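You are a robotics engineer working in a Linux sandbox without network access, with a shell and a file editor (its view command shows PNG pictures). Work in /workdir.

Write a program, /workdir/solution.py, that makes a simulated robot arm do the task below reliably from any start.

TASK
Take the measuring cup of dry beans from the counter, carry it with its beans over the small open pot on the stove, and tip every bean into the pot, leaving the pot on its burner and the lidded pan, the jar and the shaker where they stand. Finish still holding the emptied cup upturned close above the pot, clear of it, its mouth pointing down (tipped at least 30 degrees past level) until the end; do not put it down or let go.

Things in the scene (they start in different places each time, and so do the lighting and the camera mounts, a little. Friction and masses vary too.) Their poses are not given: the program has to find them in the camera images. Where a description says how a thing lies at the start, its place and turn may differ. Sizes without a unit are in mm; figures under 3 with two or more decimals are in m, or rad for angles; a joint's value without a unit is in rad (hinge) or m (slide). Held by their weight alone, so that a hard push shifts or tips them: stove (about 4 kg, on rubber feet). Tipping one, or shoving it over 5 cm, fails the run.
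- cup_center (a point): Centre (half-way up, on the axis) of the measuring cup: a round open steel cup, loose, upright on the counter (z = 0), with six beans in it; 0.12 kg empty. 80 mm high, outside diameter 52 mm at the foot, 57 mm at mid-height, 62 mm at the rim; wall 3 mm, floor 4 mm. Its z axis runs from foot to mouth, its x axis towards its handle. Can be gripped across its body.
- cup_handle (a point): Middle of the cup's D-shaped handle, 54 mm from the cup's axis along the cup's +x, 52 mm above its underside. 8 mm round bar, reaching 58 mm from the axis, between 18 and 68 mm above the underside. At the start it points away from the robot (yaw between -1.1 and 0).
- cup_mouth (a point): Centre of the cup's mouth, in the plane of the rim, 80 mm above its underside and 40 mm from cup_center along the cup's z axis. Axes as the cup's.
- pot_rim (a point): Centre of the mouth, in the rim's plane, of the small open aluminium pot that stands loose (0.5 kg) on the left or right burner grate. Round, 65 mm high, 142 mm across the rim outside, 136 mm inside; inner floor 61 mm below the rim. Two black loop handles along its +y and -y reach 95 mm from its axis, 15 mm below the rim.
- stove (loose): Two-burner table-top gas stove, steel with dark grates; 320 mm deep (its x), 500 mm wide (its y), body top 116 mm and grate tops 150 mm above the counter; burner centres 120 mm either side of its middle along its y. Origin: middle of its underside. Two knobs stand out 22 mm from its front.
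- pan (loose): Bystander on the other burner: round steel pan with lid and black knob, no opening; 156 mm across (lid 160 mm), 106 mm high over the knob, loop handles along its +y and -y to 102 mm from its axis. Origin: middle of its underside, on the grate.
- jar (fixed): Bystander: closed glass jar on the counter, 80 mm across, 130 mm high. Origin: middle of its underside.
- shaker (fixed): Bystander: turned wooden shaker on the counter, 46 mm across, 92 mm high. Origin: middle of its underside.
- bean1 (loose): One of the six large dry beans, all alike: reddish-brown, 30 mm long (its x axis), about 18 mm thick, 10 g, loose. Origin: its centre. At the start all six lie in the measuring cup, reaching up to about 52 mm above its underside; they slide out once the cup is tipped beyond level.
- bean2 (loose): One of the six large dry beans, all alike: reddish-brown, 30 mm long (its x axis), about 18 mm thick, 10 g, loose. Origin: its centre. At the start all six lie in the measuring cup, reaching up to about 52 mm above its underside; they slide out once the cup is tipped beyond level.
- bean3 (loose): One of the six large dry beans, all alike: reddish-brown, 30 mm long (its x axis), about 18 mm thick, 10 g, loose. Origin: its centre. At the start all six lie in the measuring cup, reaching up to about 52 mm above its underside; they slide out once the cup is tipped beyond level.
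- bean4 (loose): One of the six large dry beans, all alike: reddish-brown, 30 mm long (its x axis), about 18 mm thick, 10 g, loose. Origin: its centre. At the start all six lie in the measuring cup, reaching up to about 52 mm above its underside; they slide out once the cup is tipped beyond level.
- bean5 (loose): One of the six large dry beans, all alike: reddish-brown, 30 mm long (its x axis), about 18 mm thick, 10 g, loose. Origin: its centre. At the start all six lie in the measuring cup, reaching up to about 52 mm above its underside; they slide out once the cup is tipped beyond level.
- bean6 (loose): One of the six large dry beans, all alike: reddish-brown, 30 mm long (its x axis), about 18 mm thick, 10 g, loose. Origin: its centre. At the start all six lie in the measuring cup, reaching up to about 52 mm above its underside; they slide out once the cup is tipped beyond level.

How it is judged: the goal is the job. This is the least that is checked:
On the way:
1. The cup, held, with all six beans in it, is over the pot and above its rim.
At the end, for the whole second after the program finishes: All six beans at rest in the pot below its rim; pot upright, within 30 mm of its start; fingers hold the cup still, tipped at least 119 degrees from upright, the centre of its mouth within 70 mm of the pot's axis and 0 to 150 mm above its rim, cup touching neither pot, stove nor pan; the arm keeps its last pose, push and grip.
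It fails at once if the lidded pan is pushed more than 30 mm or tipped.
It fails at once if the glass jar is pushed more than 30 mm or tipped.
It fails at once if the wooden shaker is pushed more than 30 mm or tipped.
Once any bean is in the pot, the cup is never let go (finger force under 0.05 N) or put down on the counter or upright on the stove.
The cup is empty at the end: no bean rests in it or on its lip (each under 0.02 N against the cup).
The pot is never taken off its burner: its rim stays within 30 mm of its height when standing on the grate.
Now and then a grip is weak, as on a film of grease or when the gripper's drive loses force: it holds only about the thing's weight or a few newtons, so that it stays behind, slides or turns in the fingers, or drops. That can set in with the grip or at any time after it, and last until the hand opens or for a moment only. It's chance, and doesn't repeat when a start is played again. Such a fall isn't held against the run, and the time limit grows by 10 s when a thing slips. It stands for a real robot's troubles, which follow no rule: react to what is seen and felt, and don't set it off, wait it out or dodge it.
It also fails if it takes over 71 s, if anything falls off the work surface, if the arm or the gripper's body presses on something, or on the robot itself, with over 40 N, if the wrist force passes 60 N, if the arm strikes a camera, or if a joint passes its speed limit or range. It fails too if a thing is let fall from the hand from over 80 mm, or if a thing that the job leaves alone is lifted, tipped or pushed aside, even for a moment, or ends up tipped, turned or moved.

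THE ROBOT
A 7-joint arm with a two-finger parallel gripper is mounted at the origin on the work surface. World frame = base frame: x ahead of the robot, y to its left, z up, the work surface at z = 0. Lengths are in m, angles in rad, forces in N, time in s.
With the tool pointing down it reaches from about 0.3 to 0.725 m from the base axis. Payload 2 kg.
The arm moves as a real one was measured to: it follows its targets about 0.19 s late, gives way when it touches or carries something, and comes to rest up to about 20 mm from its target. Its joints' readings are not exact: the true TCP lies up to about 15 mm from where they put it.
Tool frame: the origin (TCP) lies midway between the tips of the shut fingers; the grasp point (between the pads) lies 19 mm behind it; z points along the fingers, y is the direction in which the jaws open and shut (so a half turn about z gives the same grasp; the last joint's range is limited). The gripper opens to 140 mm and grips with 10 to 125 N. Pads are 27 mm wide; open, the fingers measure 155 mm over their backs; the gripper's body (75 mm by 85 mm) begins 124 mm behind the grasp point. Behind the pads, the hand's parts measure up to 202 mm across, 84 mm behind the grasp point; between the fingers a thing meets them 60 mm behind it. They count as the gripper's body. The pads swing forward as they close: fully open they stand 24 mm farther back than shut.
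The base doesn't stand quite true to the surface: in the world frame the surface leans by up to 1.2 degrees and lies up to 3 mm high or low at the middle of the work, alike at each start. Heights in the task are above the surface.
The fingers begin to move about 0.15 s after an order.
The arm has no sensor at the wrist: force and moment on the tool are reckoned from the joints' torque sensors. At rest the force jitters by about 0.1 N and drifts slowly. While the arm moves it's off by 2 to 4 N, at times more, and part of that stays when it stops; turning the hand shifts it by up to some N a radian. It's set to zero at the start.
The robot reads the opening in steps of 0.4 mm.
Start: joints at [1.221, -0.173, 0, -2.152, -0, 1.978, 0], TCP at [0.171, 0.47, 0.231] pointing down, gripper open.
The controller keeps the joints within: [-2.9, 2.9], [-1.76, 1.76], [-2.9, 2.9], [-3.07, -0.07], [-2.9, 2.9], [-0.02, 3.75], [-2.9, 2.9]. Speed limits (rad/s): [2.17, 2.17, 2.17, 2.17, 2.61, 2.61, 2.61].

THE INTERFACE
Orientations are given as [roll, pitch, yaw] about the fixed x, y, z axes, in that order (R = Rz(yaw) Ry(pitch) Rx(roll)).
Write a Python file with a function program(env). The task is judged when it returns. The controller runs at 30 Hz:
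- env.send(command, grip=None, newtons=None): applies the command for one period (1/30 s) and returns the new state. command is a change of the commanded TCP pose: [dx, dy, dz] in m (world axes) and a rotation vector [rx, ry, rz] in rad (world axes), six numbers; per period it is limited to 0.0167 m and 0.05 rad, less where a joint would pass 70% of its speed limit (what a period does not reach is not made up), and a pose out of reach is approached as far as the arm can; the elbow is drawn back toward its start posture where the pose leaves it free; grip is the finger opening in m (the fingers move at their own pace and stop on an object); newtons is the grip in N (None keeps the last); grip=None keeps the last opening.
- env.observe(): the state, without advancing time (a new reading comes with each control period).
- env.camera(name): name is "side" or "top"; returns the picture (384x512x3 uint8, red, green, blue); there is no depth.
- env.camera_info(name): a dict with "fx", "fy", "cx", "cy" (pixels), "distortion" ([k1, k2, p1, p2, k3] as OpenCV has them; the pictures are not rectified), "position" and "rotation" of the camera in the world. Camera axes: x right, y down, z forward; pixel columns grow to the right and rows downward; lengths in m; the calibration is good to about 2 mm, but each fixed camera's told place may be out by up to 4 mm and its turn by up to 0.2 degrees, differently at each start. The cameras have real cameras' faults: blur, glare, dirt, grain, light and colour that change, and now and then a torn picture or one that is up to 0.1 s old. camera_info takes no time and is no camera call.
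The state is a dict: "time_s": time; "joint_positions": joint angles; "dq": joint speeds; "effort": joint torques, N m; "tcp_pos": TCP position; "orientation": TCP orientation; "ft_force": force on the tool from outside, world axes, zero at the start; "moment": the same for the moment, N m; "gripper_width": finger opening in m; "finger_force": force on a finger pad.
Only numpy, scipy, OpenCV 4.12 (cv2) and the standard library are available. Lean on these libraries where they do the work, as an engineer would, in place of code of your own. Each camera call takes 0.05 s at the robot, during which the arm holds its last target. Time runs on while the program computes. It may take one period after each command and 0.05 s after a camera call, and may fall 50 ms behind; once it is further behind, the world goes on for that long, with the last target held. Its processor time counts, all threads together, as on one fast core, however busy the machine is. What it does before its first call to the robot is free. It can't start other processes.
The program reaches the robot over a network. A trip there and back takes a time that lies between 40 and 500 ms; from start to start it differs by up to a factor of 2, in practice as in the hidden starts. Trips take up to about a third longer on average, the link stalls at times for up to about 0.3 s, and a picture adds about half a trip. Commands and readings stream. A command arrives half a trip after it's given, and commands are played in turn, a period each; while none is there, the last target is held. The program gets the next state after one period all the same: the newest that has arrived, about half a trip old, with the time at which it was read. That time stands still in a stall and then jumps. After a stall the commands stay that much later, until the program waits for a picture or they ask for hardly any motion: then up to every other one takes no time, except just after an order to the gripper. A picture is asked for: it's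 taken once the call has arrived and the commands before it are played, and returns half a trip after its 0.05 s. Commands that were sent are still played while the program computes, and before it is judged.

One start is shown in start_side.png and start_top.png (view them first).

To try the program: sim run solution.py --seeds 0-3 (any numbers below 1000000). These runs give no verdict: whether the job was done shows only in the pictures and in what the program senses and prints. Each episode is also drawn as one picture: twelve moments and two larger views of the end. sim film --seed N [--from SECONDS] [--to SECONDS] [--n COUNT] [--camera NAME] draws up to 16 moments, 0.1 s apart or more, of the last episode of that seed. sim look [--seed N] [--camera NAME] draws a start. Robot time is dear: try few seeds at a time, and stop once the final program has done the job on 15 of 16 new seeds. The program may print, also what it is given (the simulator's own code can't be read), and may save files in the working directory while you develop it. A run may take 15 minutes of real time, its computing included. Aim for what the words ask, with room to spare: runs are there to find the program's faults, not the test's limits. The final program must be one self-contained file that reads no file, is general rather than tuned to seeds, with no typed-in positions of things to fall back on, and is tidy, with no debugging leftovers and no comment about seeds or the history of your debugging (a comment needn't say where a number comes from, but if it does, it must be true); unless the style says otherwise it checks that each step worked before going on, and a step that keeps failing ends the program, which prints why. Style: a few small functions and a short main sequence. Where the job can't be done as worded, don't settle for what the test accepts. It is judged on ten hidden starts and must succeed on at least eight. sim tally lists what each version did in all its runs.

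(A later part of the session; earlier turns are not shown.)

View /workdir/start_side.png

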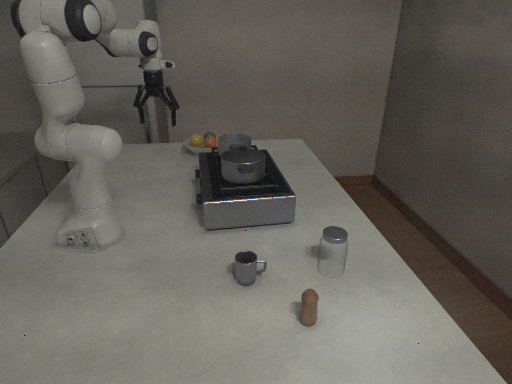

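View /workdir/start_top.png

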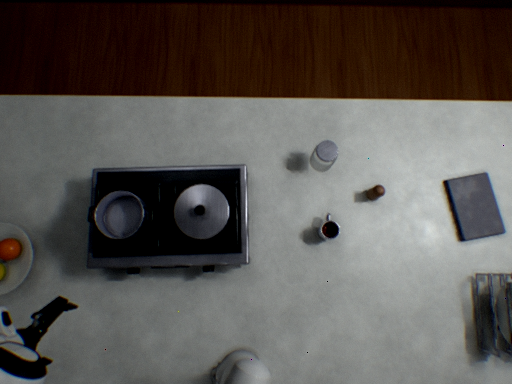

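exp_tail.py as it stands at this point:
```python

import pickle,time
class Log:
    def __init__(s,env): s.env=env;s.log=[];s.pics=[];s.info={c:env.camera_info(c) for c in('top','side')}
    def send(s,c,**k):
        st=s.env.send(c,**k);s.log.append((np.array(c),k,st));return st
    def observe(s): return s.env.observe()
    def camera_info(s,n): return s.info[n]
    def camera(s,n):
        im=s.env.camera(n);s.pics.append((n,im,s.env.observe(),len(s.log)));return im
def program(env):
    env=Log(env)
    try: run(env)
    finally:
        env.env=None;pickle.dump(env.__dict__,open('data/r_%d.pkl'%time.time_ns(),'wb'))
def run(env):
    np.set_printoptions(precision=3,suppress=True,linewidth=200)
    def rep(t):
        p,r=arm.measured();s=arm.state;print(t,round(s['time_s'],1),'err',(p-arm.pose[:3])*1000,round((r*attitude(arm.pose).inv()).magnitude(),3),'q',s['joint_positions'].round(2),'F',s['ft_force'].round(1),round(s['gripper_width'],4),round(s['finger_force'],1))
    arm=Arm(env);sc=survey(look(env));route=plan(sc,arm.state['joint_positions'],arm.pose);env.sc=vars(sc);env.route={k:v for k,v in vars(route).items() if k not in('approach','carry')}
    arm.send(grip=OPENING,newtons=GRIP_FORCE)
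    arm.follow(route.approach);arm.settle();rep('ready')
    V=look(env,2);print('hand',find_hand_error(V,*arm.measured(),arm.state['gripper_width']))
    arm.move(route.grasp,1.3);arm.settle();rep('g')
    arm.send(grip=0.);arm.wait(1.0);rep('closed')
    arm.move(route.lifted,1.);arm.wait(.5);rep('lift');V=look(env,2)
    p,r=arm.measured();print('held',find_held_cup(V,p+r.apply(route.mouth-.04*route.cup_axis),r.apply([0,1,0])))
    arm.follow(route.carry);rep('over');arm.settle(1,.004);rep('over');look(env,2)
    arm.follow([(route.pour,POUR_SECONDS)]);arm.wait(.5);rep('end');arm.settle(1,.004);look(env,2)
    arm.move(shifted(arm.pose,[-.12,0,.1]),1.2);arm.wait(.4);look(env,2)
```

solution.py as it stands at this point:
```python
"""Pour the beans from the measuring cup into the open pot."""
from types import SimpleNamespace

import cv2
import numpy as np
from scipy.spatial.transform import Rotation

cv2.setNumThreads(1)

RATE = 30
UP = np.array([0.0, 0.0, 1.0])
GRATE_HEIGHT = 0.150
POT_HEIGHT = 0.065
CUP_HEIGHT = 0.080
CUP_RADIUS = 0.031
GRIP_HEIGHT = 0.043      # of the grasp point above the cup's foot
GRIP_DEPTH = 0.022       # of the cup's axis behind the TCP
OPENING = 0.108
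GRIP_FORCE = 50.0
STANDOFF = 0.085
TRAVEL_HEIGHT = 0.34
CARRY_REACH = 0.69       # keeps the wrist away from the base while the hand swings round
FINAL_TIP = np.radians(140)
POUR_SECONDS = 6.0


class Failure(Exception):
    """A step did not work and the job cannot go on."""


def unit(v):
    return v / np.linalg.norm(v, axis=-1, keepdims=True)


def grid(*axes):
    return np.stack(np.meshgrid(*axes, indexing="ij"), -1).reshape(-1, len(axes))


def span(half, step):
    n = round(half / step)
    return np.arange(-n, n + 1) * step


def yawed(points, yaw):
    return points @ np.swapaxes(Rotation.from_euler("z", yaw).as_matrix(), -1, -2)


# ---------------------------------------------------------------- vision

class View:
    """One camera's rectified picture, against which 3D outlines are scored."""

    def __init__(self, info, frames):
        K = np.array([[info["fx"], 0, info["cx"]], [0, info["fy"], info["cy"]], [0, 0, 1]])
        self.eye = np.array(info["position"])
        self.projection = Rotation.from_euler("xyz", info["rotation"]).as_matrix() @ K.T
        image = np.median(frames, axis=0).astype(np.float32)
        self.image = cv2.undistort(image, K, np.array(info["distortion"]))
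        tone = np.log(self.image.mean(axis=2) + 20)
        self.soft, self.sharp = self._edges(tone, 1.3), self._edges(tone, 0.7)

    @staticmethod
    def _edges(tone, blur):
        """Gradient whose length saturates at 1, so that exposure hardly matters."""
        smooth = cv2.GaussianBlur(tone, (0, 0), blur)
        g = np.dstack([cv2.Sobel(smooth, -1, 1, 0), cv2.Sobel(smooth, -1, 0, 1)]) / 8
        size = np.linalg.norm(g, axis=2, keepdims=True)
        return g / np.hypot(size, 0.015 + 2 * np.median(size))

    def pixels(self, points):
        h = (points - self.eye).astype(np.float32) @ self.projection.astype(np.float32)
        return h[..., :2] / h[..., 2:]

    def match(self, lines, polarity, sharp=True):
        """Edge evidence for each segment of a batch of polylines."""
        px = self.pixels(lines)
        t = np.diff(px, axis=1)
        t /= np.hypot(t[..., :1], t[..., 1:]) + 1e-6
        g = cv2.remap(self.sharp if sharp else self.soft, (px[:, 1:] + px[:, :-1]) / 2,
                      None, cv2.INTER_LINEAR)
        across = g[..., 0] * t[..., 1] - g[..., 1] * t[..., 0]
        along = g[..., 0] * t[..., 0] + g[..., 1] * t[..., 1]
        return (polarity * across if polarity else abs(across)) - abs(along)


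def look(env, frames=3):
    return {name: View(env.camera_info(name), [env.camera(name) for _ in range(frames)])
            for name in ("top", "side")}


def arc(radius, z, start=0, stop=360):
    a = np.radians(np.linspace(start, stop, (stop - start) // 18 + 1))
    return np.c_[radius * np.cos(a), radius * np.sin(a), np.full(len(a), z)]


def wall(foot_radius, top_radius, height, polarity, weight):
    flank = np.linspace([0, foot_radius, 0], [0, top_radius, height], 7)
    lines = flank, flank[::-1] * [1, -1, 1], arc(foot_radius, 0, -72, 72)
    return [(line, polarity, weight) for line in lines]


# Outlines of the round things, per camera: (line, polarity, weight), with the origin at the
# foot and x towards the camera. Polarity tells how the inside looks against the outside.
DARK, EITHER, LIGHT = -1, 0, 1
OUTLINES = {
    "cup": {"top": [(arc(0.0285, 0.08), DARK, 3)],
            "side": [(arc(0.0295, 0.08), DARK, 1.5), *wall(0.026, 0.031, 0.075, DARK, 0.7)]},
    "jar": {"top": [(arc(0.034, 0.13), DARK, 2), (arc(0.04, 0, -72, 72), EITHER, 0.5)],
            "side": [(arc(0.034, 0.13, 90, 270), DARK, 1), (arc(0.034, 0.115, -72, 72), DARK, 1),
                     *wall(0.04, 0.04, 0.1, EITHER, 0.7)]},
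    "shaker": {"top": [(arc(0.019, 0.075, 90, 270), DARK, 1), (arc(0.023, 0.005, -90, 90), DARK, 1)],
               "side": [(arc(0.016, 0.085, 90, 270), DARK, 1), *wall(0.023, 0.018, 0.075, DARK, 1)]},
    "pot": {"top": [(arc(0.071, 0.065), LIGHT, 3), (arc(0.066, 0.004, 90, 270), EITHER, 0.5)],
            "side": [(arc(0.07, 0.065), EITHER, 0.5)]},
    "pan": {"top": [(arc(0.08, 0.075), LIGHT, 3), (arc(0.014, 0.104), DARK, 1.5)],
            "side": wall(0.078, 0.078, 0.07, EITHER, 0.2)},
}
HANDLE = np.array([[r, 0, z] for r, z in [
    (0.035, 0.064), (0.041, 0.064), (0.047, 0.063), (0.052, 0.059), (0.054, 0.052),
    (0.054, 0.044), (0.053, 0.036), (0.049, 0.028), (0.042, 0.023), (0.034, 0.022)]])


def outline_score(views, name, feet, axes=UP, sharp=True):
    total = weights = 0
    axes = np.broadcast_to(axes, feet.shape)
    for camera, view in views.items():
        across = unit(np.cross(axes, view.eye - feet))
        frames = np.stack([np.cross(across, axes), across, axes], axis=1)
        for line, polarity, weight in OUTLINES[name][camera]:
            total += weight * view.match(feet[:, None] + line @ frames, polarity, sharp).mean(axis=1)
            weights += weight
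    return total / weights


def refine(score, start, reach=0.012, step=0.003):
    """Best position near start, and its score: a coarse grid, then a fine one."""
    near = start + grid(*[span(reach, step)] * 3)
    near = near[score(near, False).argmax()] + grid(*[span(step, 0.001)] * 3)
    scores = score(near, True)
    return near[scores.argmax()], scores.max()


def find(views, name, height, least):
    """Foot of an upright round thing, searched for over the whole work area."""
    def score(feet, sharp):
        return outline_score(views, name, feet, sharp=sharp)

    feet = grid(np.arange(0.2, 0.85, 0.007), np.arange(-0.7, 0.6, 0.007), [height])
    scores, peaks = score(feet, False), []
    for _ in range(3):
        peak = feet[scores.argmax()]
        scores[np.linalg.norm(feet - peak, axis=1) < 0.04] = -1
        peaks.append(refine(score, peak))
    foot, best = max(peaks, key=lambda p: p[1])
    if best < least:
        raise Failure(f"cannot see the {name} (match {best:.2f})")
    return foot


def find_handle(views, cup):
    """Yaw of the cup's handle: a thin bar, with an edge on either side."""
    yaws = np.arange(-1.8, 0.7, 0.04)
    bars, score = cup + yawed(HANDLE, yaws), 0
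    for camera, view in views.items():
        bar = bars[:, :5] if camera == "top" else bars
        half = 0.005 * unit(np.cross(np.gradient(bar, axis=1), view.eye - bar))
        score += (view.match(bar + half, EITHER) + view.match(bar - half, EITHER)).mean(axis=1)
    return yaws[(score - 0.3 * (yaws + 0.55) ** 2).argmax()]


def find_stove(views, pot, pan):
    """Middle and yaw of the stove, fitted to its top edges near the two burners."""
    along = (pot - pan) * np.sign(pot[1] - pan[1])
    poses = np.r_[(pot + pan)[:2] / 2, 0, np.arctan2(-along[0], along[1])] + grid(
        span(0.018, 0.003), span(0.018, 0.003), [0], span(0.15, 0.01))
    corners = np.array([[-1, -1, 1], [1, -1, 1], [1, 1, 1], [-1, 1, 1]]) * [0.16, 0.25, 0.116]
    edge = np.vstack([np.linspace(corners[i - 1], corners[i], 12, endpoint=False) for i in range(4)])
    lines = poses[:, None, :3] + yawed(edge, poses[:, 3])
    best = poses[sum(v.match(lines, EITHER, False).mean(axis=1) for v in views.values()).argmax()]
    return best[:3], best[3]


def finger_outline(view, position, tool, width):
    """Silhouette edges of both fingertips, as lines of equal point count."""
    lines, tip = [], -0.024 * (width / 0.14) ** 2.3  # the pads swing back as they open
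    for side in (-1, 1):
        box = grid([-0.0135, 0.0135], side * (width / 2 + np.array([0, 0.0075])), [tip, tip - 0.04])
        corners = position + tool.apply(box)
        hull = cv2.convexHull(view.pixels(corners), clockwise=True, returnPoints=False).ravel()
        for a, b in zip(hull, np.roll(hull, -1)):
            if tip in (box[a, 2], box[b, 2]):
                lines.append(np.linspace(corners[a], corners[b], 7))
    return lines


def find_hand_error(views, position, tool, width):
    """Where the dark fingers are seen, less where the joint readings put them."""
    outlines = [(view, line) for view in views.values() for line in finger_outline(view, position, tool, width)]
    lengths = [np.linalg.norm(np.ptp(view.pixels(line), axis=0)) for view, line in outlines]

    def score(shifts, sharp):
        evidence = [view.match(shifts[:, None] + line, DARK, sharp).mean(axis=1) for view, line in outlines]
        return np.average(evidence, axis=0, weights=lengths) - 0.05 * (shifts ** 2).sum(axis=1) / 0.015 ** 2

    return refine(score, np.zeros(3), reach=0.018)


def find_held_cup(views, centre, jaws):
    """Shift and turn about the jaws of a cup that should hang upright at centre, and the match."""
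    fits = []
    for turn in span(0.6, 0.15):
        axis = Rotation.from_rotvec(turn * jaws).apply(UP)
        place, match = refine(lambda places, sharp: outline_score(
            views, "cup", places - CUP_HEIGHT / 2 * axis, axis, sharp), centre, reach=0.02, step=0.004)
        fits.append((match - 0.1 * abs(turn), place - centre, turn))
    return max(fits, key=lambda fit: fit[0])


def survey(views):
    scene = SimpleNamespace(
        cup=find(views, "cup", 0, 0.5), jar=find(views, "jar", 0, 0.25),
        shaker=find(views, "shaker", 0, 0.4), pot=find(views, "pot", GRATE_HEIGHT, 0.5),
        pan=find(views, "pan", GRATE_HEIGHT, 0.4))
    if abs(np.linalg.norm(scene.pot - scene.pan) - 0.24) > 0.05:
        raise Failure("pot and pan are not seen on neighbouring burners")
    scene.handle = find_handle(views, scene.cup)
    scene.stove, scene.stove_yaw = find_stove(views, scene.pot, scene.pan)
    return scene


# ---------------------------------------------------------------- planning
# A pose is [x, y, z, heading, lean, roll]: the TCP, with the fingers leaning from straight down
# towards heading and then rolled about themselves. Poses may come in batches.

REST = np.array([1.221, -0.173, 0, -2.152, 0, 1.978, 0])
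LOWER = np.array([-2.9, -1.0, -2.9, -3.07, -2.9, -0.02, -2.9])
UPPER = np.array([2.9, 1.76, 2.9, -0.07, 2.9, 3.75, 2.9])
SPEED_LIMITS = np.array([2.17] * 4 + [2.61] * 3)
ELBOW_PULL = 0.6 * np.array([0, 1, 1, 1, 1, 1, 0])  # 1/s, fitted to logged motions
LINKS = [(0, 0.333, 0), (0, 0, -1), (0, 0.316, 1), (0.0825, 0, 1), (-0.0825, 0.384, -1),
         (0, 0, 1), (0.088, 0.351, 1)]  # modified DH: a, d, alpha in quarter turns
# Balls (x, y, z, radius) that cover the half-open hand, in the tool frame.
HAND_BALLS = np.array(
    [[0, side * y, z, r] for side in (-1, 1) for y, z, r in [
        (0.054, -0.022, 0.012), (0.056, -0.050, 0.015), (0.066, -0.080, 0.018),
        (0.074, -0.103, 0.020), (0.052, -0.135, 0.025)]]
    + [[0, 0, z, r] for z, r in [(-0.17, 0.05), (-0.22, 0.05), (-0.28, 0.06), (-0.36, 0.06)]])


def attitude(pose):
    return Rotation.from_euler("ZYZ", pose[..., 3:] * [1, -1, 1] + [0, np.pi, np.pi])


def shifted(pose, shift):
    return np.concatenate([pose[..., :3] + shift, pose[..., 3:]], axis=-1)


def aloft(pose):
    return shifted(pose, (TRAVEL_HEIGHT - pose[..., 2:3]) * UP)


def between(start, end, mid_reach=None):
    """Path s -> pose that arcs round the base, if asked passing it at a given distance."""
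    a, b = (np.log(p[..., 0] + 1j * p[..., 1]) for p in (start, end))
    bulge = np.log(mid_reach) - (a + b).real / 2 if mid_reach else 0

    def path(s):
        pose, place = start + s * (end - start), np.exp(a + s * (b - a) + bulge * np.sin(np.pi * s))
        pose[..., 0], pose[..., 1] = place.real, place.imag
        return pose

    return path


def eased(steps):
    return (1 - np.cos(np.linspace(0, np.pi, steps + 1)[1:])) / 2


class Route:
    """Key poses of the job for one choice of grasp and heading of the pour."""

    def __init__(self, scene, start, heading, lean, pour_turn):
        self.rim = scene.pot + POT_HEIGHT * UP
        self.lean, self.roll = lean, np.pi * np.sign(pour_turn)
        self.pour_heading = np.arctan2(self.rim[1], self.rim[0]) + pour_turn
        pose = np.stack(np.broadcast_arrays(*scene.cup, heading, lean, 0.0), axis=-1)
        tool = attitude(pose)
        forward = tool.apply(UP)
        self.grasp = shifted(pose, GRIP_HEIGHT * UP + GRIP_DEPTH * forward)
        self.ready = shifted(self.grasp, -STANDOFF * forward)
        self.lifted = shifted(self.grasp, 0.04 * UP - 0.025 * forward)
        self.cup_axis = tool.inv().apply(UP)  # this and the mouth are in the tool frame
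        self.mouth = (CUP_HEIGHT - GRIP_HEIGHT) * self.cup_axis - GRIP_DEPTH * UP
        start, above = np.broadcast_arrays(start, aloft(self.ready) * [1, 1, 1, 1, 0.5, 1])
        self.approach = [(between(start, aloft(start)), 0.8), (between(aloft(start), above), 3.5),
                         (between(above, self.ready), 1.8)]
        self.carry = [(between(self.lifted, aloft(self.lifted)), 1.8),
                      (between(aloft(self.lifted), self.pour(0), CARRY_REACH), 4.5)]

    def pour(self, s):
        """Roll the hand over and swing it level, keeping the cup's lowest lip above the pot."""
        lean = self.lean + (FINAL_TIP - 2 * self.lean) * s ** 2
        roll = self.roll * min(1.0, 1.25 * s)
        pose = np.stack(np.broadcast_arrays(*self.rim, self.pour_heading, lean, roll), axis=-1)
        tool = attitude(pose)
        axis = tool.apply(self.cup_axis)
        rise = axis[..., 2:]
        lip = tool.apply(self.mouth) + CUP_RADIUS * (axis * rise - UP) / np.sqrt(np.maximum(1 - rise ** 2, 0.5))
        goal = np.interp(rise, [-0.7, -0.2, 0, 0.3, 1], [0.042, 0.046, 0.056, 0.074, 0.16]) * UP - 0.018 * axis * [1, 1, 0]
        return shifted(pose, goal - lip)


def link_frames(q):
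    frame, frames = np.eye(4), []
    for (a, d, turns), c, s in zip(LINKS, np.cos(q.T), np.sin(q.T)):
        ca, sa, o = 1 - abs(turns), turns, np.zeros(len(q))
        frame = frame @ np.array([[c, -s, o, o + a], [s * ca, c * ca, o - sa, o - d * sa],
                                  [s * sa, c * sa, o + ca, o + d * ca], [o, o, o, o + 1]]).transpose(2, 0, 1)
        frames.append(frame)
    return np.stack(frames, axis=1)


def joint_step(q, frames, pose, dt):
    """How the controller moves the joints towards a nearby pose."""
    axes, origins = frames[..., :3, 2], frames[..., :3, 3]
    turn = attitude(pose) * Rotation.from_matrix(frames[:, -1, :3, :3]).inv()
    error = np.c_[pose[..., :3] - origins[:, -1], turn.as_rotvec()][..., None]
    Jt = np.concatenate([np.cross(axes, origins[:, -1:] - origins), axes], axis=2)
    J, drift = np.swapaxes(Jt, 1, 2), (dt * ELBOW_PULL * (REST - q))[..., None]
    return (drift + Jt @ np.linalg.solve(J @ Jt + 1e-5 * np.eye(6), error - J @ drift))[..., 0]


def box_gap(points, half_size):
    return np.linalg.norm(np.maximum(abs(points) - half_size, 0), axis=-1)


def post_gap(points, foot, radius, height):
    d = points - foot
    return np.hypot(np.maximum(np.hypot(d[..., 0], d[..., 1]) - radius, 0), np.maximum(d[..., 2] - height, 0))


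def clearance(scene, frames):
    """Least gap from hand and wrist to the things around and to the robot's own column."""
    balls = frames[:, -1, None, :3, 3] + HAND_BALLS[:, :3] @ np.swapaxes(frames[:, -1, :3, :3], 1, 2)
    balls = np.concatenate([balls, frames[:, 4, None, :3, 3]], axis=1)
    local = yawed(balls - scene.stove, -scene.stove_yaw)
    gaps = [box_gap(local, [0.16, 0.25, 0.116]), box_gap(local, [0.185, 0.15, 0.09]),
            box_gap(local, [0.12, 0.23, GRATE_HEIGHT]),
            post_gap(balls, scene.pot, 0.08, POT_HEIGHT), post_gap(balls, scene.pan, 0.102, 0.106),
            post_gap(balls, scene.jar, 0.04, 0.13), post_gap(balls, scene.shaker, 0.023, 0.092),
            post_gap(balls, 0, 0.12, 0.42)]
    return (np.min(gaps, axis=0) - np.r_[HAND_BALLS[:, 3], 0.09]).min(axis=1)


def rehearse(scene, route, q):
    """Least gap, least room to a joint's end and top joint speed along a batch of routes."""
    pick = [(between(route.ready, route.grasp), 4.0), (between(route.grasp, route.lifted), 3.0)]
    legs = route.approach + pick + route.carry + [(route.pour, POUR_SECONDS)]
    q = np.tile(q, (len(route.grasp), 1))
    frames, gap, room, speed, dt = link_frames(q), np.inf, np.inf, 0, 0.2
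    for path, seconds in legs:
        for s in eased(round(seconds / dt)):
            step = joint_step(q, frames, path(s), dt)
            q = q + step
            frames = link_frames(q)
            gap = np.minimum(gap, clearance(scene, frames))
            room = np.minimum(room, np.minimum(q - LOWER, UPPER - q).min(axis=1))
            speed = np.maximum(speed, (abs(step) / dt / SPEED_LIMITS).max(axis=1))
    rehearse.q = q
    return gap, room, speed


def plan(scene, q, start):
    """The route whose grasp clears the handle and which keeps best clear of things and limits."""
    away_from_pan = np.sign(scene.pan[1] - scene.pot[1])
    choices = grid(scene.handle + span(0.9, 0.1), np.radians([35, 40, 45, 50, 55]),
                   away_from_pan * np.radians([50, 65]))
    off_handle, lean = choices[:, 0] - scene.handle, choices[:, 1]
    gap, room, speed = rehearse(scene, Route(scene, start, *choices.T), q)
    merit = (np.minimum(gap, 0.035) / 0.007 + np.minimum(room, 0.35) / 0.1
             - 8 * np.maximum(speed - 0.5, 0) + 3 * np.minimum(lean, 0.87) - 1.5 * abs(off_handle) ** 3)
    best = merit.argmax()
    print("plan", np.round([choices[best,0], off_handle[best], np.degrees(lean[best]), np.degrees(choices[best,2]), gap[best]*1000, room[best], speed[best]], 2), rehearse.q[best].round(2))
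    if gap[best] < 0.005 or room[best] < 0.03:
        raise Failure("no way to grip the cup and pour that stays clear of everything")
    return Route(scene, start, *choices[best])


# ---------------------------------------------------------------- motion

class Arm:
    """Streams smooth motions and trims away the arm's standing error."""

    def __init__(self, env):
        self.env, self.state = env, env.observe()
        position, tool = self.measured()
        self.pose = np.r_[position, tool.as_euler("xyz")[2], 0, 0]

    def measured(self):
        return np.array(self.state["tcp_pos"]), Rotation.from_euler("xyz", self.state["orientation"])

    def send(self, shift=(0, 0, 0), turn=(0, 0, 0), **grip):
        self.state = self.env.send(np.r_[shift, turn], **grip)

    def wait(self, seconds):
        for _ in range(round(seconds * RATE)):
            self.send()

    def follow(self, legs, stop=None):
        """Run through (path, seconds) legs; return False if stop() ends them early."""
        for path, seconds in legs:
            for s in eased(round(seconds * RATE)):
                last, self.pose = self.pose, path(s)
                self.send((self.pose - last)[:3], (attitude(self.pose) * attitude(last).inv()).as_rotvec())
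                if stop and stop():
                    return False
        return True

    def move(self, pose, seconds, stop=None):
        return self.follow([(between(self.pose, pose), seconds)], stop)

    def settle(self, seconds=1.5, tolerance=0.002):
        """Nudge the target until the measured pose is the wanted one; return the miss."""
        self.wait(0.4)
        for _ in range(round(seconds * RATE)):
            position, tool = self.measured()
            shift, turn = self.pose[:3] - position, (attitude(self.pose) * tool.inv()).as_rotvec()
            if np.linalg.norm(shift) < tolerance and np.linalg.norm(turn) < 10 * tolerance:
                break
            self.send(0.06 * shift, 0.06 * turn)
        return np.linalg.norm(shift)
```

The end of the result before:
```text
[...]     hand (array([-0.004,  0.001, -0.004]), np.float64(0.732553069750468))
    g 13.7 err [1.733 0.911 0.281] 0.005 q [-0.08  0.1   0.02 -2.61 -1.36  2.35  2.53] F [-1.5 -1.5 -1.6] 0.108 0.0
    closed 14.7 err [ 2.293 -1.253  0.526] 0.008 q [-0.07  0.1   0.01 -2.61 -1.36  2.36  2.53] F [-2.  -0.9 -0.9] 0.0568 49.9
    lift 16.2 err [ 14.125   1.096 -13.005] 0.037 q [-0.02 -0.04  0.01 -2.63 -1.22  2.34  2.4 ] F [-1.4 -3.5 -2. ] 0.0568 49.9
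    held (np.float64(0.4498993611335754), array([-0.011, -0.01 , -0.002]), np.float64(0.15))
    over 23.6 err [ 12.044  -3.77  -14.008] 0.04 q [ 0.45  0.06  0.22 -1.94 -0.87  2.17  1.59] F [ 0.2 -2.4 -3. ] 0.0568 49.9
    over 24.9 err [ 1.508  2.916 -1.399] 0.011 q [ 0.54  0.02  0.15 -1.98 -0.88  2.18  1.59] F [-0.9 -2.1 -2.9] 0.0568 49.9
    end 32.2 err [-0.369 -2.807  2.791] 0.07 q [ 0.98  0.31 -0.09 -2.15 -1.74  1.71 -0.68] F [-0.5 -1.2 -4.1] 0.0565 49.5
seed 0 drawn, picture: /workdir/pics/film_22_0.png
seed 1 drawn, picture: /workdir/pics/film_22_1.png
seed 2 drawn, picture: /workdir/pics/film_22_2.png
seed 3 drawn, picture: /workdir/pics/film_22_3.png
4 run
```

```bash
cd /workdir; cat > show.py <<'E'
import pickle,glob,sys
from solution import *
R=[pickle.load(open(f,'rb')) for f in sorted(glob.glob('data/r_*'))][int(sys.argv[1]):]
rows=[]
for r in R:
  print(r['sc']['cup'])
  for c in('top','side'):
    ims=[];G={}
    for n,im,s,k in r['pics'][6:]:
        if n==c: G.setdefault(k,[]).append((im,s))
    for j,g in enumerate(G.values()):
        s=g[-1][1];v=View(r['info'][c],[a for a,b in g]);big=cv2.resize((255*(v.image/255)**.6).astype(np.uint8),None,fx=3,fy=3,interpolation=cv2.INTER_CUBIC)
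        Rt=Rotation.from_euler('xyz',s['orientation'])
        P=np.vstack(finger_outline(v,s['tcp_pos'],Rt,s['gripper_width']))
        if j<len(G)-1:
          for u in v.pixels(P)*3+1: cv2.circle(big,tuple(int(round(a)) for a in u),0,(0,255,0),-1)
        x,y=(v.pixels(s['tcp_pos'] if j<len(G)-1 else r['route']['rim'])*3).astype(int);ims.append(cv2.getRectSubPix(big,(220,220),(int(x),int(y))))
    rows.append(np.hstack(ims))
w=max(r.shape[1] for r in rows)
cv2.imwrite('z.png',np.vstack([np.pad(r,((0,0),(0,w-r.shape[1]),(0,0))) for r in rows])[...,::-1])
E
python3 show.py 0
```

View /workdir/z.png

```text
[ 0.429 -0.189 -0.002]
[ 0.582 -0.227 -0.008]
[ 0.57  -0.34   0.003]
[ 0.319 -0.309 -0.001]
```

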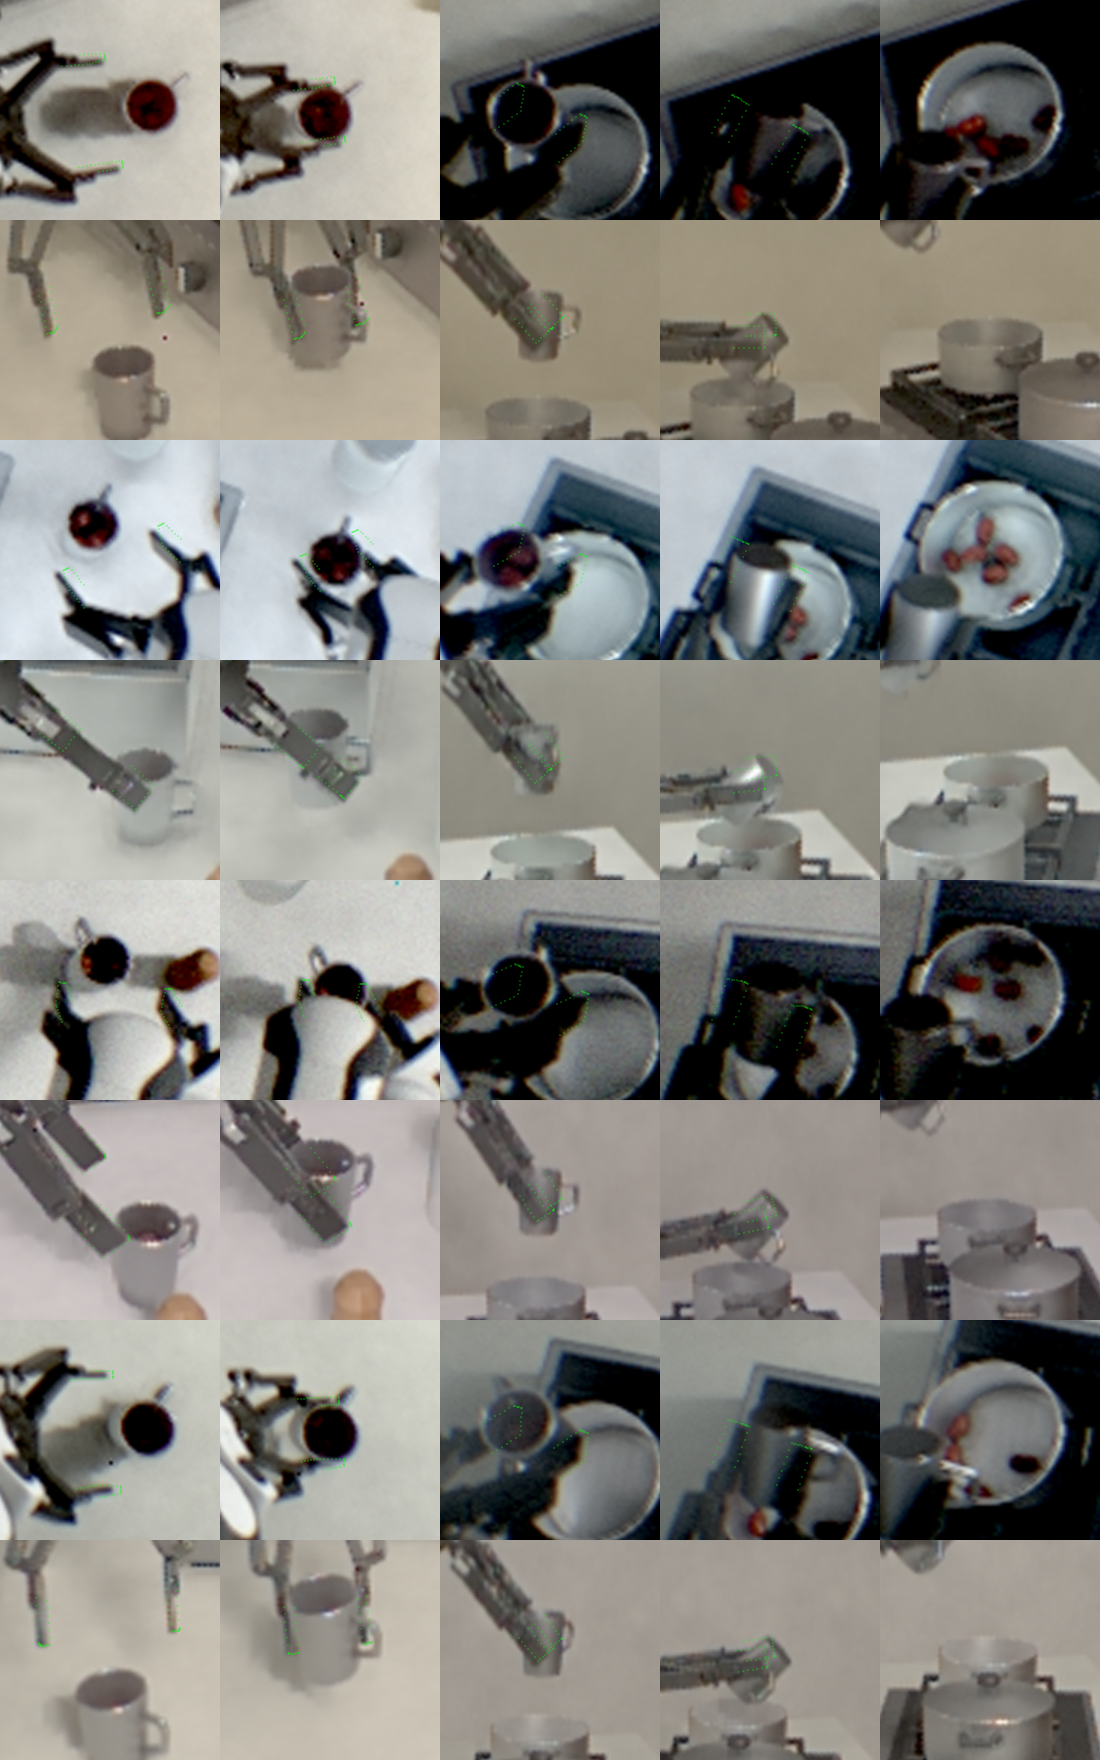

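```bash
cd /workdir; cat > t8.py <<'E'
import pickle,glob,sys,time
from solution import *
np.set_printoptions(linewidth=220,precision=2,suppress=True)
R=[pickle.load(open(f,'rb')) for f in sorted(glob.glob('data/r_*'))]
def hide(view,pos,tool,width):
    for side in(-1,1):
        box=grid([-.016,.016],side*(width/2+np.array([.0,.012])),[0,-.09])
        hull=cv2.convexHull(view.pixels(pos+tool.apply(box))).round().astype(np.int32)
        for e in(view.soft,view.sharp): cv2.fillConvexPoly(e,hull,(0,0))
def fit(views,pos,tool,mouth,axis0):
    out=[]
    pivot=pos-tool.apply([0,0,GRIP_DEPTH])
    for turn in span(1.2,.2):
        Rr=tool*Rotation.from_euler('y',turn);ax=Rr.apply(axis0);foot=pivot-GRIP_HEIGHT*ax
        L=[]
        for v in views.values():
            to=v.eye-foot;y=unit(np.cross(ax,to));fr=np.array([np.cross(y,ax),y,ax])
            ls=[l for l,_,_ in wall(.026,.031,.08,0,1)]+[arc(.03,.08,-72,72),arc(.03,.08,108,252) if to@ax>0 else arc(.026,0,108,252)]
            L+=[(v,foot+l@fr) for l in ls]
        w=[np.linalg.norm(np.diff(v.pixels(l),axis=0),axis=1).sum() for v,l in L]
        def sc(sh,sharp): return np.average([v.match(sh[:,None]+l,0,sharp).mean(1) for v,l in L],axis=0,weights=w)-.03*(sh**2).sum(1)/.015**2
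        out.append(refine(sc,np.zeros(3),.016,.004))
    return out
for r in R:
    G={}
    for n,im,s,k in r['pics'][6:]: G.setdefault(k,{}).setdefault(n,[]).append((im,s))
    err=None
    for j,g in enumerate(list(G.values())[:4]):
        V={c:View(r['info'][c],[a for a,b in g[c]]) for c in g};s=g['side'][-1][1];tool=Rotation.from_euler('xyz',s['orientation'])
        e=find_hand_error(V,s['tcp_pos'],tool,s['gripper_width'])
        if j==0: err=e[0];print('hand',e[0]*1000,e[1]);continue
        t=time.process_time()
        for v in V.values(): hide(v,s['tcp_pos']+err,tool,s['gripper_width'])
        o=fit(V,s['tcp_pos']+err,tool,r['route']['mouth'],r['route']['cup_axis']);sc=np.array([a[1] for a in o])
        print('  ',j,sc,sc.argmax()-6,o[6][0]*1000,'hand',e[0]*1000,round(e[1],2),round(time.process_time()-t,2))
E
python3 t8.py
```

```text
hand [-4.  1. -3.] 0.7371200903786553
   1 [0.22 0.19 0.16 0.25 0.24 0.31 0.42 0.42 0.29 0.27 0.19 0.2  0.22] 1 [ 2. -4.  5.] hand [-3.  6. -8.] 0.31 0.12
   2 [0.09 0.15 0.1  0.11 0.2  0.27 0.43 0.27 0.16 0.08 0.06 0.09 0.12] 0 [ 5.  7. -6.] hand [ -2.   5. -12.] 0.09 0.12
   3 [0.13 0.05 0.09 0.07 0.08 0.13 0.14 0.16 0.12 0.1  0.09 0.12 0.17] 6 [12. -7. -4.] hand [ -1.  -1. -19.] 0.02 0.12
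hand [  0.   8. -12.] 0.5308101054297553
   1 [0.18 0.19 0.19 0.18 0.12 0.27 0.38 0.36 0.31 0.23 0.11 0.14 0.13] 0 [-3. -3. 16.] hand [-1. 12. -8.] 0.25 0.12
   2 [0.04 0.06 0.03 0.01 0.1  0.16 0.29 0.26 0.21 0.16 0.1  0.08 0.09] 0 [-6. 12.  5.] hand [  0.  10. -12.] 0.14 0.12
   3 [0.11 0.08 0.07 0.13 0.15 0.16 0.21 0.14 0.16 0.16 0.1  0.06 0.11] 0 [-9. -5. -8.] hand [ -3.   4. -18.] 0.07 0.12
hand [-1.  2. -1.] 0.5403658973375957
   1 [0.15 0.09 0.13 0.22 0.27 0.3  0.36 0.27 0.17 0.15 0.12 0.09 0.06] 0 [4. 2. 1.] hand [  5.   1. -13.] 0.05 0.12
   2 [0.11 0.14 0.08 0.06 0.14 0.27 0.34 0.24 0.18 0.08 0.05 0.03 0.07] 0 [ 2.  6. -1.] hand [-3.  7. -6.] 0.0 0.12
   3 [0.2  0.12 0.15 0.09 0.16 0.24 0.29 0.27 0.21 0.19 0.16 0.18 0.17] 0 [  2.  -3. -10.] hand [  6.   0. -12.] 0.15 0.12
hand [-2.  4. -4.] 0.6603865785598755
   1 [0.26 0.24 0.22 0.24 0.33 0.38 0.47 0.37 0.34 0.3  0.33 0.33 0.29] 0 [ 3. -5.  4.] hand [-2.  0.  0.] 0.2 0.12
   2 [0.09 0.13 0.1  0.11 0.15 0.27 0.31 0.21 0.14 0.11 0.04 0.14 0.07] 0 [ 7. -7.  2.] hand [ -2.  10. -10.] 0.13 0.12
   3 [0.15 0.1  0.08 0.11 0.1  0.18 0.25 0.32 0.23 0.18 0.23 0.13 0.17] 1 [  1. -10. -16.] hand [ -1.  -1. -15.] 0.36 0.12
```

```bash
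cd /workdir; python3 - <<'E'
s=open('solution.py').read()
a=s.index('def find_held_cup');b=s.index('def survey')
s=s[:a]+'''def find_cup_in_hand(views, position, tool, width, cup_axis):
    """Turn about the jaws and shift of the held cup, or None where the pictures do not tell."""
    for view in views.values():
        for side in (-1, 1):
            finger = grid([-0.016, 0.016], side * (width / 2 + np.array([0, 0.012])), [0, -0.09])
            view.ignore(position + tool.apply(finger))
    turns, fits = span(1.4, 0.2), []
    for turn in turns:
        axis = (tool * Rotation.from_euler("y", turn)).apply(cup_axis)
        foot = position - tool.apply(GRIP_DEPTH * UP) - GRIP_HEIGHT * axis
        fits.append(fit_shift([(view, line) for view in views.values()
                               for line in cup_outline(view, foot, axis)], EITHER))
    print("inhand", np.round([f[1] for f in fits], 2), fits[7][0])
    best = np.argmax([match - 0.08 * min(abs(turn) / 0.4, 1) for turn, (_, match) in zip(turns, fits)])
    return (turns[best], fits[best][0]) if fits[best][1] > 0.25 else None


'''+s[b:]
a=s.index('def find_hand_error');b=s.index('def find_cup_in_hand')
s=s[:a]+'''def cup_outline(view, foot, axis):
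    """Visible edges of the cup at any tilt."""
    across = unit(np.cross(axis, view.eye - foot))
    far_end = (CUP_RADIUS, CUP_HEIGHT) if (view.eye - foot) @ axis > 0 else (0.026, 0)
    lines = [line for line, _, _ in wall(0.026, CUP_RADIUS, CUP_HEIGHT, EITHER, 1)]
    lines += [arc(CUP_RADIUS, CUP_HEIGHT, -72, 72), arc(*far_end, 108, 252)]
    return [foot + line @ [np.cross(across, axis), across, axis] for line in lines]


def fit_shift(outlines, polarity):
    """The small shift that lays (view, line) pairs best on the pictures' edges, and its match."""
    lengths = [np.linalg.norm(np.ptp(view.pixels(line), axis=0)) for view, line in outlines]

    def score(shifts, sharp):
        evidence = [view.match(shifts[:, None] + line, polarity, sharp).mean(axis=1) for view, line in outlines]
        return np.average(evidence, axis=0, weights=lengths) - 0.04 * (shifts ** 2).sum(axis=1) / 0.015 ** 2

    return refine(score, np.zeros(3), reach=0.016, step=0.004)


def find_hand_error(views, position, tool, width):
    """Where the dark fingers are seen, less where they are believed to be; zero if unclear."""
    shift, match = fit_shift([(view, line) for view in views.values()
                              for line in finger_outline(view, position, tool, width)], DARK)
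    print("hand", shift, match)
    return shift if match > 0.35 else np.zeros(3)


'''+s[b:]
s=s.replace('''    def match(self''','''    def ignore(self, corners):
        """Blank the edges where a convex body stands in the picture."""
        hull = cv2.convexHull(self.pixels(corners)).round().astype(np.int32)
        for edges in (self.soft, self.sharp):
            cv2.fillConvexPoly(edges, hull, (0, 0))

    def match(self''')
s=s.replace('''def unit(v)''','''class Retry(Exception):
    """The grip did not work, but may if it is taken afresh."""


def unit(v)''',1)
s=s[:s.index('class Arm:')]+'''class Arm:
    """Streams smooth motions and trims away the arm's standing error."""

    def __init__(self, env):
        self.env, self.state, self.error = env, env.observe(), np.zeros(3)
        self.home = np.r_[self.state["tcp_pos"], self.state["orientation"][2], 0, 0]
        self.pose, self.trail, self.grip_width = self.home, [], None

    def measured(self):
        """TCP position (corrected by what the cameras saw), orientation and finger opening."""
        return (self.state["tcp_pos"] + self.error,
                Rotation.from_euler("xyz", self.state["orientation"]), self.state["gripper_width"])

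    def holds_cup(self):
        return 0.046 < self.state["gripper_width"] < 0.066

    def grip_changed(self):
        """The cup tapers, so any slide shows in the opening; a failing drive shows in the force."""
        return (abs(self.state["gripper_width"] - self.grip_width) > 0.0013
                or self.state["finger_force"] < 0.6 * GRIP_FORCE)

    def push_guard(self, newtons):
        """A test for whether the force on the tool has since changed by more than this."""
        before = np.array(self.state["ft_force"])
        return lambda: np.linalg.norm(self.state["ft_force"] - before) > newtons

    def send(self, shift=(0, 0, 0), turn=(0, 0, 0), **grip):
        self.state = self.env.send(np.r_[shift, turn], **grip)

    def wait(self, seconds):
        for _ in range(round(seconds * RATE)):
            self.send()

    def run(self, poses, stop=None):
        """Command one pose per period; return False if stop() ends that early."""
        for pose in poses:
            self.send((pose - self.pose)[:3], (attitude(pose) * attitude(self.pose).inv()).as_rotvec())
            self.pose = pose
            self.trail.append(pose)
            if stop and stop():
                return False
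        return True

    def follow(self, legs, stop=None):
        return self.run((path(s) for path, seconds in legs for s in eased(round(seconds * RATE))), stop)

    def move(self, pose, seconds, stop=None):
        return self.follow([(between(self.pose, pose), seconds)], stop)

    def settle(self, seconds, tolerance, stop=None):
        """Nudge the target until the measured pose is the wanted one; False if stopped early."""
        self.wait(0.3)
        for _ in range(round(seconds * RATE)):
            if stop and stop():
                return False
            position, tool, _ = self.measured()
            shift, turn = self.pose[:3] - position, (attitude(self.pose) * tool.inv()).as_rotvec()
            if np.linalg.norm(shift) < tolerance and np.linalg.norm(turn) < 10 * tolerance:
                break
            self.send(0.06 * shift, 0.06 * turn)
        if np.linalg.norm(shift) > 0.025:
            raise Failure(f"the arm stays {np.linalg.norm(shift) * 1000:.0f} mm from its goal")
        return True


# ---------------------------------------------------------------- the job

def pick(arm, route):
    """Line the fingers up by sight, grip the cup across its body and lift it a little."""
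    arm.send(grip=OPENING, newtons=GRIP_FORCE)
    if not arm.follow(route.approach, arm.push_guard(30)):
        raise Failure("the arm met something on its way to the cup")
    arm.settle(0.7, 0.004)
    arm.error = arm.error + find_hand_error(look(arm.env, 2), *arm.measured())
    arm.settle(1.5, 0.003)
    blocked = arm.push_guard(12)
    if not (arm.move(route.grasp, 1.4, blocked) and arm.settle(1.5, 0.0025, blocked)):
        raise Retry("the fingers met something before they were round the cup")
    arm.send(grip=0.0)
    arm.wait(1.2)
    arm.trail, arm.grip_width = [], arm.state["gripper_width"]
    if not arm.holds_cup() or arm.grip_changed():
        raise Retry("the fingers did not close firmly on the cup's body")
    if not arm.move(route.lifted, 1.0, arm.grip_changed):
        raise Retry("the cup slipped as it was lifted")
    arm.wait(0.4)
    check_seat(arm, route)


def check_seat(arm, route):
    """Before the pour: the cup must still sit in the fingers as it was gripped."""
    seen = find_cup_in_hand(look(arm.env, 1), *arm.measured(), route.cup_axis)
    arm.send()
    if arm.grip_changed() or seen and abs(seen[0]) > 0.3:
        raise Retry("the cup has moved in the fingers")


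def carry(arm, route):
    if not (arm.follow(route.carry, arm.grip_changed) and arm.settle(1.2, 0.005, arm.grip_changed)):
        raise Retry("the cup slipped on the way to the pot")


def pour(arm, route):
    """Tip the cup; while no bean can have left it, a slip still allows a fresh grip."""
    poses = np.array([route.pour(s) for s in eased(round(POUR_SECONDS * RATE))])
    full = attitude(poses).apply(route.cup_axis)[:, 2] > np.cos(SPILL_TIP)
    if not arm.run(poses[full], arm.grip_changed):
        raise Retry("the cup slipped as it began to tip")
    if not arm.run(poses[~full], lambda: not arm.holds_cup()):
        raise Failure("the cup fell from the fingers during the pour")
    arm.settle(1.0, 0.005)
    print(find_cup_in_hand(look(arm.env, 2), *arm.measured(), route.cup_axis))


def put_back(arm, route):
    """Set the cup down where it stood, if it is still held, and get out of the cameras' way."""
    def lost():
        return not arm.holds_cup()

    if arm.grip_width is not None and arm.run(arm.trail[::-1], lost):
        arm.settle(1.0, 0.004, arm.push_guard(8))
    arm.send(grip=OPENING)
    arm.grip_width = None
    arm.wait(0.9)
    arm.move(shifted(arm.pose, attitude(arm.pose).apply([0, 0, -STANDOFF])), 1.0)
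    upright = aloft(arm.pose) * [1, 1, 1, 1, 0, 0]
    arm.move(upright, 1.8)
    arm.move(aloft(arm.home), 3.5)
    arm.settle(1.0, 0.005)


def program(env):
    arm = Arm(env)
    try:
        for _ in range(ATTEMPTS):
            route = plan(survey(look(env)), arm.state["joint_positions"], arm.pose)
            try:
                pick(arm, route)
                carry(arm, route)
                pour(arm, route)
                print("Done: the cup is held upturned over the pot.")
                return
            except Retry as reason:
                print(f"Starting again: {reason}.")
                put_back(arm, route)
        raise Failure(f"no sound grip in {ATTEMPTS} tries")
    except Failure as reason:
        print(f"Stopped: {reason}.")
'''
s=s.replace("POUR_SECONDS = 6.0","SPILL_TIP = np.radians(65)  # no bean leaves the cup before this\nPOUR_SECONDS = 6.0\nATTEMPTS = 3")
open('solution.py','w').write(s)
t=open('exp_tail.py').read()
t=t[:t.index('def program')]+'''_program=program;_plan=plan;_Arm=Arm;G={}
def plan(sc,*a):
    r=_plan(sc,*a);G['env'].sc=vars(sc);G['env'].route={k:v for k,v in vars(r).items() if k not in('approach','carry')};print('cup',sc.cup,'pot',sc.pot);return r
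def Arm(env):
    G['arm']=_Arm(env);return G['arm']
def program(env):
    np.set_printoptions(precision=3,suppress=True,linewidth=200)
    env=G['env']=Log(env)
    try:
        _program(env);arm=G['arm'];p,r,w=arm.measured()
        print('t',arm.state['time_s'],'miss',p-arm.pose[:3],'tip',np.degrees(np.arccos(r.apply(env.route['cup_axis'])[2])))
        W=[(round(s['gripper_width']*1000,1),round(s['finger_force']/10)*10) for c,k,s in env.log];T=[s['time_s'] for c,k,s in env.log]
        print([(round(T[i],1),)+W[i] for i in range(1,len(W)) if W[i]!=W[i-1] and W[i][0]<64][:60])
        if arm.pose[2]>.25:
            arm.wait(1);arm.move(shifted(arm.pose,[0,0,.05]),.5);arm.move(shifted(arm.pose,-.16*attitude(arm.pose).apply(UP)*[1,1,0]+[0,0,.04]),1.3);arm.wait(.3);look(env,2)
    finally:
        env.env=None;pickle.dump(env.__dict__,open('data/r_%d.pkl'%time.time_ns(),'wb'))
'''
open('exp_tail.py','w').write(t)
E
mv data/r_* old; cat solution.py exp_tail.py > exp.py; sim run exp.py --seeds 7-14 
```

```text
seed 7: ran (37.2 s, 1.14 s of it while the program computed)
  peaks (forces smoothed over 0.04 s; joint_speed as a share of its limit): {'wrist_N': 3.3, 'joint_speed': 0.54}
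  printed:
    plan [  0.02   0.3   40.   -50.    31.6    0.32   0.55] [ 1.01  0.49 -0.19 -2.01 -1.83  1.66 -0.6 ]
    cup [ 0.436 -0.338  0.002] pot [0.657 0.282 0.149]
    hand [-0.002  0.     0.001] 0.8201820206112331
    inhand [0.09 0.09 0.09 0.14 0.17 0.22 0.32 0.27 0.21 0.18 0.08 0.1  0.1  0.1  0.09] [ 0.001 -0.002  0.009]
    inhand [0.12 0.12 0.08 0.07 0.11 0.15 0.18 0.25 0.16 0.11 0.16 0.12 0.17 0.11 0.12] [-0.006 -0.006 -0.014]
    (np.float64(0.0), array([-0.006, -0.006, -0.014]))
    Done: the cup is held upturned over the pot.
    t 30.675 miss [-0.001 -0.    -0.001] tip 137.19804236695225
    [(13.7, 62.8, 0), (13.8, 57.5, 50), (13.9, 56.1, 40), (14.0, 55.4, 50)]
seed 8: ran (38.95 s, 1.1 s of it while the program computed)
  peaks (forces smoothed over 0.04 s; joint_speed as a share of its limit): {'wrist_N': 4.87, 'joint_speed': 0.51}
  printed:
    plan [-1.22 -0.5  40.   50.   31.53  0.48  0.54] [-0.18  0.15 -0.27 -2.55  1.71  1.4   0.46]
    cup [ 0.488 -0.333 -0.002] pot [0.521 0.104 0.149]
    hand [ 0.002  0.002 -0.006] 0.7272192769156562
    inhand [0.2  0.23 0.17 0.14 0.18 0.28 0.32 0.4  0.31 0.29 0.28 0.24 0.27 0.23 0.18] [-0.007  0.001  0.005]
    inhand [0.13 0.12 0.08 0.05 0.07 0.13 0.16 0.14 0.12 0.15 0.07 0.08 0.06 0.06 0.1 ] [ 0.015 -0.012 -0.001]
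    None
    Done: the cup is held upturned over the pot.
    t 32.5417 miss [-0.004  0.002  0.002] tip 139.68613032478
    [(15.0, 57.2, 40), (15.0, 57.2, 50), (29.7, 56.8, 50)]
seed 9: ran (61.96 s, 2.1 s of it while the program computed)
  peaks (forces smoothed over 0.04 s; joint_speed as a share of its limit): {'wrist_N': 4.66, 'joint_speed': 0.62}
  printed:
    plan [-0.82 -0.1  35.   65.   20.38  0.41  0.48] [-0.51  0.49  0.13 -2.1   1.55  1.32  0.57]
    cup [ 0.544 -0.178 -0.001] pot [0.578 0.114 0.15 ]
    hand [ 0.001  0.011 -0.01 ] 0.5552024965604146
    Starting again: the cup slipped as it was lifted.
    plan [-0.88  0.   40.   50.   25.4   0.39  0.57] [-0.23  0.25 -0.14 -2.4   1.79  1.45  0.5 ]
    cup [ 0.54  -0.181  0.   ] pot [0.578 0.114 0.15 ]
    hand [0.002 0.004 0.003] 0.5419667441156175
    inhand [0.22 0.19 0.21 0.16 0.19 0.27 0.29 0.3  0.23 0.27 0.26 0.18 0.22 0.2  0.22] [ 0.    -0.011 -0.008]
    inhand [0.08 0.14 0.11 0.08 0.09 0.14 0.22 0.18 0.22 0.15 0.06 0.03 0.06 0.06 0.11] [ 0.014 -0.011  0.001]
    None
    Done: the cup is held upturned over the pot.
    t 55.5583 miss [-0.004  0.002  0.   ] tip 139.376388527379
    [(15.0, 59.7, 50), (15.9, 58.2, 50), (16.7, 60.4, 0), (37.9, 62.8, 0), (37.9, 58.6, 50)]
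seed 10: ran (39.19 s, 1.28 s of it while the program computed)
  peaks (forces smoothed over 0.04 s; joint_speed as a share of its limit): {'wrist_N': 3.38, 'joint_speed': 0.55}
  printed:
    plan [  0.36   0.8   40.   -50.    31.6    0.51   0.61] [ 1.02  0.41 -0.07 -2.12 -1.85  1.59 -0.59]
    cup [ 0.565 -0.186  0.004] pot [0.6   0.33  0.155]
    hand [ 0.001 -0.001  0.003] 0.478473646762636
    inhand [0.21 0.17 0.14 0.17 0.14 0.2  0.27 0.36 0.32 0.25 0.24 0.14 0.17 0.18 0.18] [-0.005  0.006  0.002]
    inhand [0.1  0.11 0.12 0.12 0.1  0.11 0.12 0.17 0.11 0.08 0.14 0.15 0.17 0.15 0.06] [-0.003 -0.006 -0.015]
    None
    Done: the cup is held upturned over the pot.
    t 32.3583 miss [ 0.003 -0.     0.003] tip 137.23090848432457
    [(15.3, 60.7, 0), (15.3, 56.5, 50)]
seed 11: ran (38.27 s, 0.95 s of it while the program computed)
  peaks (forces smoothed over 0.04 s; joint_speed as a share of its limit): {'wrist_N': 3.63, 'joint_speed': 0.42}
  printed:
    plan [ 0.06  0.7  40.   65.   31.54  0.36  0.45] [-0.74  0.26 -0.1  -2.37  1.43  1.26  0.52]
    cup [ 0.4   -0.374  0.001] pot [ 0.493 -0.062  0.153]
    hand [-0.002 -0.008 -0.001] 0.7422694256146749
    inhand [0.18 0.12 0.05 0.03 0.03 0.05 0.13 0.2  0.2  0.17 0.09 0.07 0.07 0.06 0.08] [0.001 0.007 0.005]
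    inhand [0.2  0.18 0.14 0.2  0.18 0.14 0.17 0.19 0.2  0.16 0.17 0.17 0.14 0.19 0.24] [-0.004  0.007  0.001]
    None
    Done: the cup is held upturned over the pot.
    t 31.9833 miss [-0.003  0.003  0.   ] tip 139.15434499783885
    [(14.6, 58.6, 0), (14.7, 56.8, 50)]
seed 12: ran (36.43 s, 1.17 s of it while the program computed)
  peaks (forces smoothed over 0.04 s; joint_speed as a share of its limit): {'wrist_N': 3.68, 'joint_speed': 0.62}
  printed:
    plan [  0.3    0.5   45.   -50.    38.29   0.36   0.64] [ 0.88  0.3   0.31 -2.24 -1.85  1.55 -0.62]
    cup [ 0.548 -0.314  0.001] pot [0.5   0.416 0.15 ]
    hand [0.    0.001 0.002] 0.6680623840755886
    inhand [0.09 0.14 0.11 0.12 0.12 0.12 0.23 0.32 0.22 0.19 0.16 0.09 0.05 0.06 0.07] [-0.002  0.007  0.   ]
    inhand [0.1  0.12 0.13 0.14 0.1  0.2  0.21 0.21 0.17 0.1  0.1  0.15 0.15 0.15 0.13] [-0.004 -0.011 -0.003]
    None
    Done: the cup is held upturned over the pot.
    t 30.0417 miss [ 0.     0.001 -0.001] tip 137.1980602456845
    [(13.4, 62.8, 0), (13.5, 57.2, 40), (13.5, 56.5, 50), (27.9, 56.1, 50)]
seed 13: ran (71.01 s, 1.92 s of it while the program computed)
  peaks (forces smoothed over 0.04 s; joint_speed as a share of its limit): {'wrist_N': 8.11, 'joint_speed': 0.59}
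  printed:
    plan [  0.3    0.9   40.   -50.    31.58   0.29   0.57] [ 0.93  0.33  0.04 -2.26 -1.84  1.51 -0.55]
    cup [ 0.469 -0.228  0.   ] pot [0.57  0.289 0.153]
    hand [-0.003  0.    -0.001] 0.5801539324654473
    inhand [0.16 0.14 0.06 0.11 0.1  0.18 0.27 0.28 0.26 0.26 0.15 0.16 0.08 0.06 0.05] [-0.004  0.     0.003]
    Starting again: the cup slipped on the way to the pot.
    plan [  0.42   0.5   40.   -50.    31.61   0.4    0.62] [ 0.86  0.33  0.12 -2.26 -1.85  1.49 -0.55]
    cup [ 0.466 -0.227  0.001] pot [0.57  0.289 0.153]
    hand [ 0.006  0.    -0.003] 0.6203023357391357
    inhand [0.11 0.1  0.11 0.11 0.11 0.15 0.26 0.28 0.27 0.27 0.25 0.12 0.09 0.07 0.05] [-0.004  0.008 -0.004]
    inhand [0.13 0.12 0.1  0.15 0.09 0.14 0.21 0.22 0.19 0.13 0.1  0.12 0.16 0.12 0.14] [-0.003 -0.009 -0.008]
    None
    Done: the cup is held upturned over the pot.
    t 64.25 miss [ 0.004 -0.     0.003] tip 137.54472790503178
    [(13.4, 57.9, 50), (13.4, 57.5, 50), (19.3, 57.2, 50), (19.4, 55.8, 50), (24.6, 57.9, 0), (47.2, 62.8, 0), (47.2, 57.9, 50), (47.2, 57.5, 50)]
seed 14: ran (37.0 s, 0.72 s of it while the program computed)
  peaks (forces smoothed over 0.04 s; joint_speed as a share of its limit): {'wrist_N': 4.69, 'joint_speed': 0.52}
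  printed:
    plan [-1.3  -0.5  40.   50.   31.55  0.46  0.56] [-0.4   0.26 -0.1  -2.39  1.79  1.46  0.5 ]
    cup [ 0.427 -0.411 -0.004] pot [0.592 0.037 0.147]
    hand [ 0.     0.005 -0.007] 0.6234169842508104
    inhand [0.22 0.17 0.19 0.13 0.16 0.24 0.35 0.37 0.31 0.31 0.26 0.26 0.18 0.15 0.16] [-0.004  0.     0.   ]
    inhand [0.12 0.13 0.12 0.07 0.18 0.13 0.15 0.16 0.25 0.26 0.25 0.11 0.13 0.18 0.15] [ 0.014 -0.015 -0.007]
    (np.float64(0.2), array([ 0.013, -0.012, -0.006]))
    Done: the cup is held upturned over the pot.
    t 30.4583 miss [-0.005  0.004  0.002] tip 139.25125169001885
    [(12.7, 59.0, 10), (12.7, 57.2, 50)]
seed 7 drawn, picture: /workdir/pics/film_30_7.png
seed 8 drawn, picture: /workdir/pics/film_30_8.png
seed 9 drawn, picture: /workdir/pics/film_30_9.png
seed 10 drawn, picture: /workdir/pics/film_30_10.png
seed 11 drawn, picture: /workdir/pics/film_30_11.png
seed 12 drawn, picture: /workdir/pics/film_30_12.png
seed 13 drawn, picture: /workdir/pics/film_30_13.png
seed 14 drawn, picture: /workdir/pics/film_30_14.png
8 run
```

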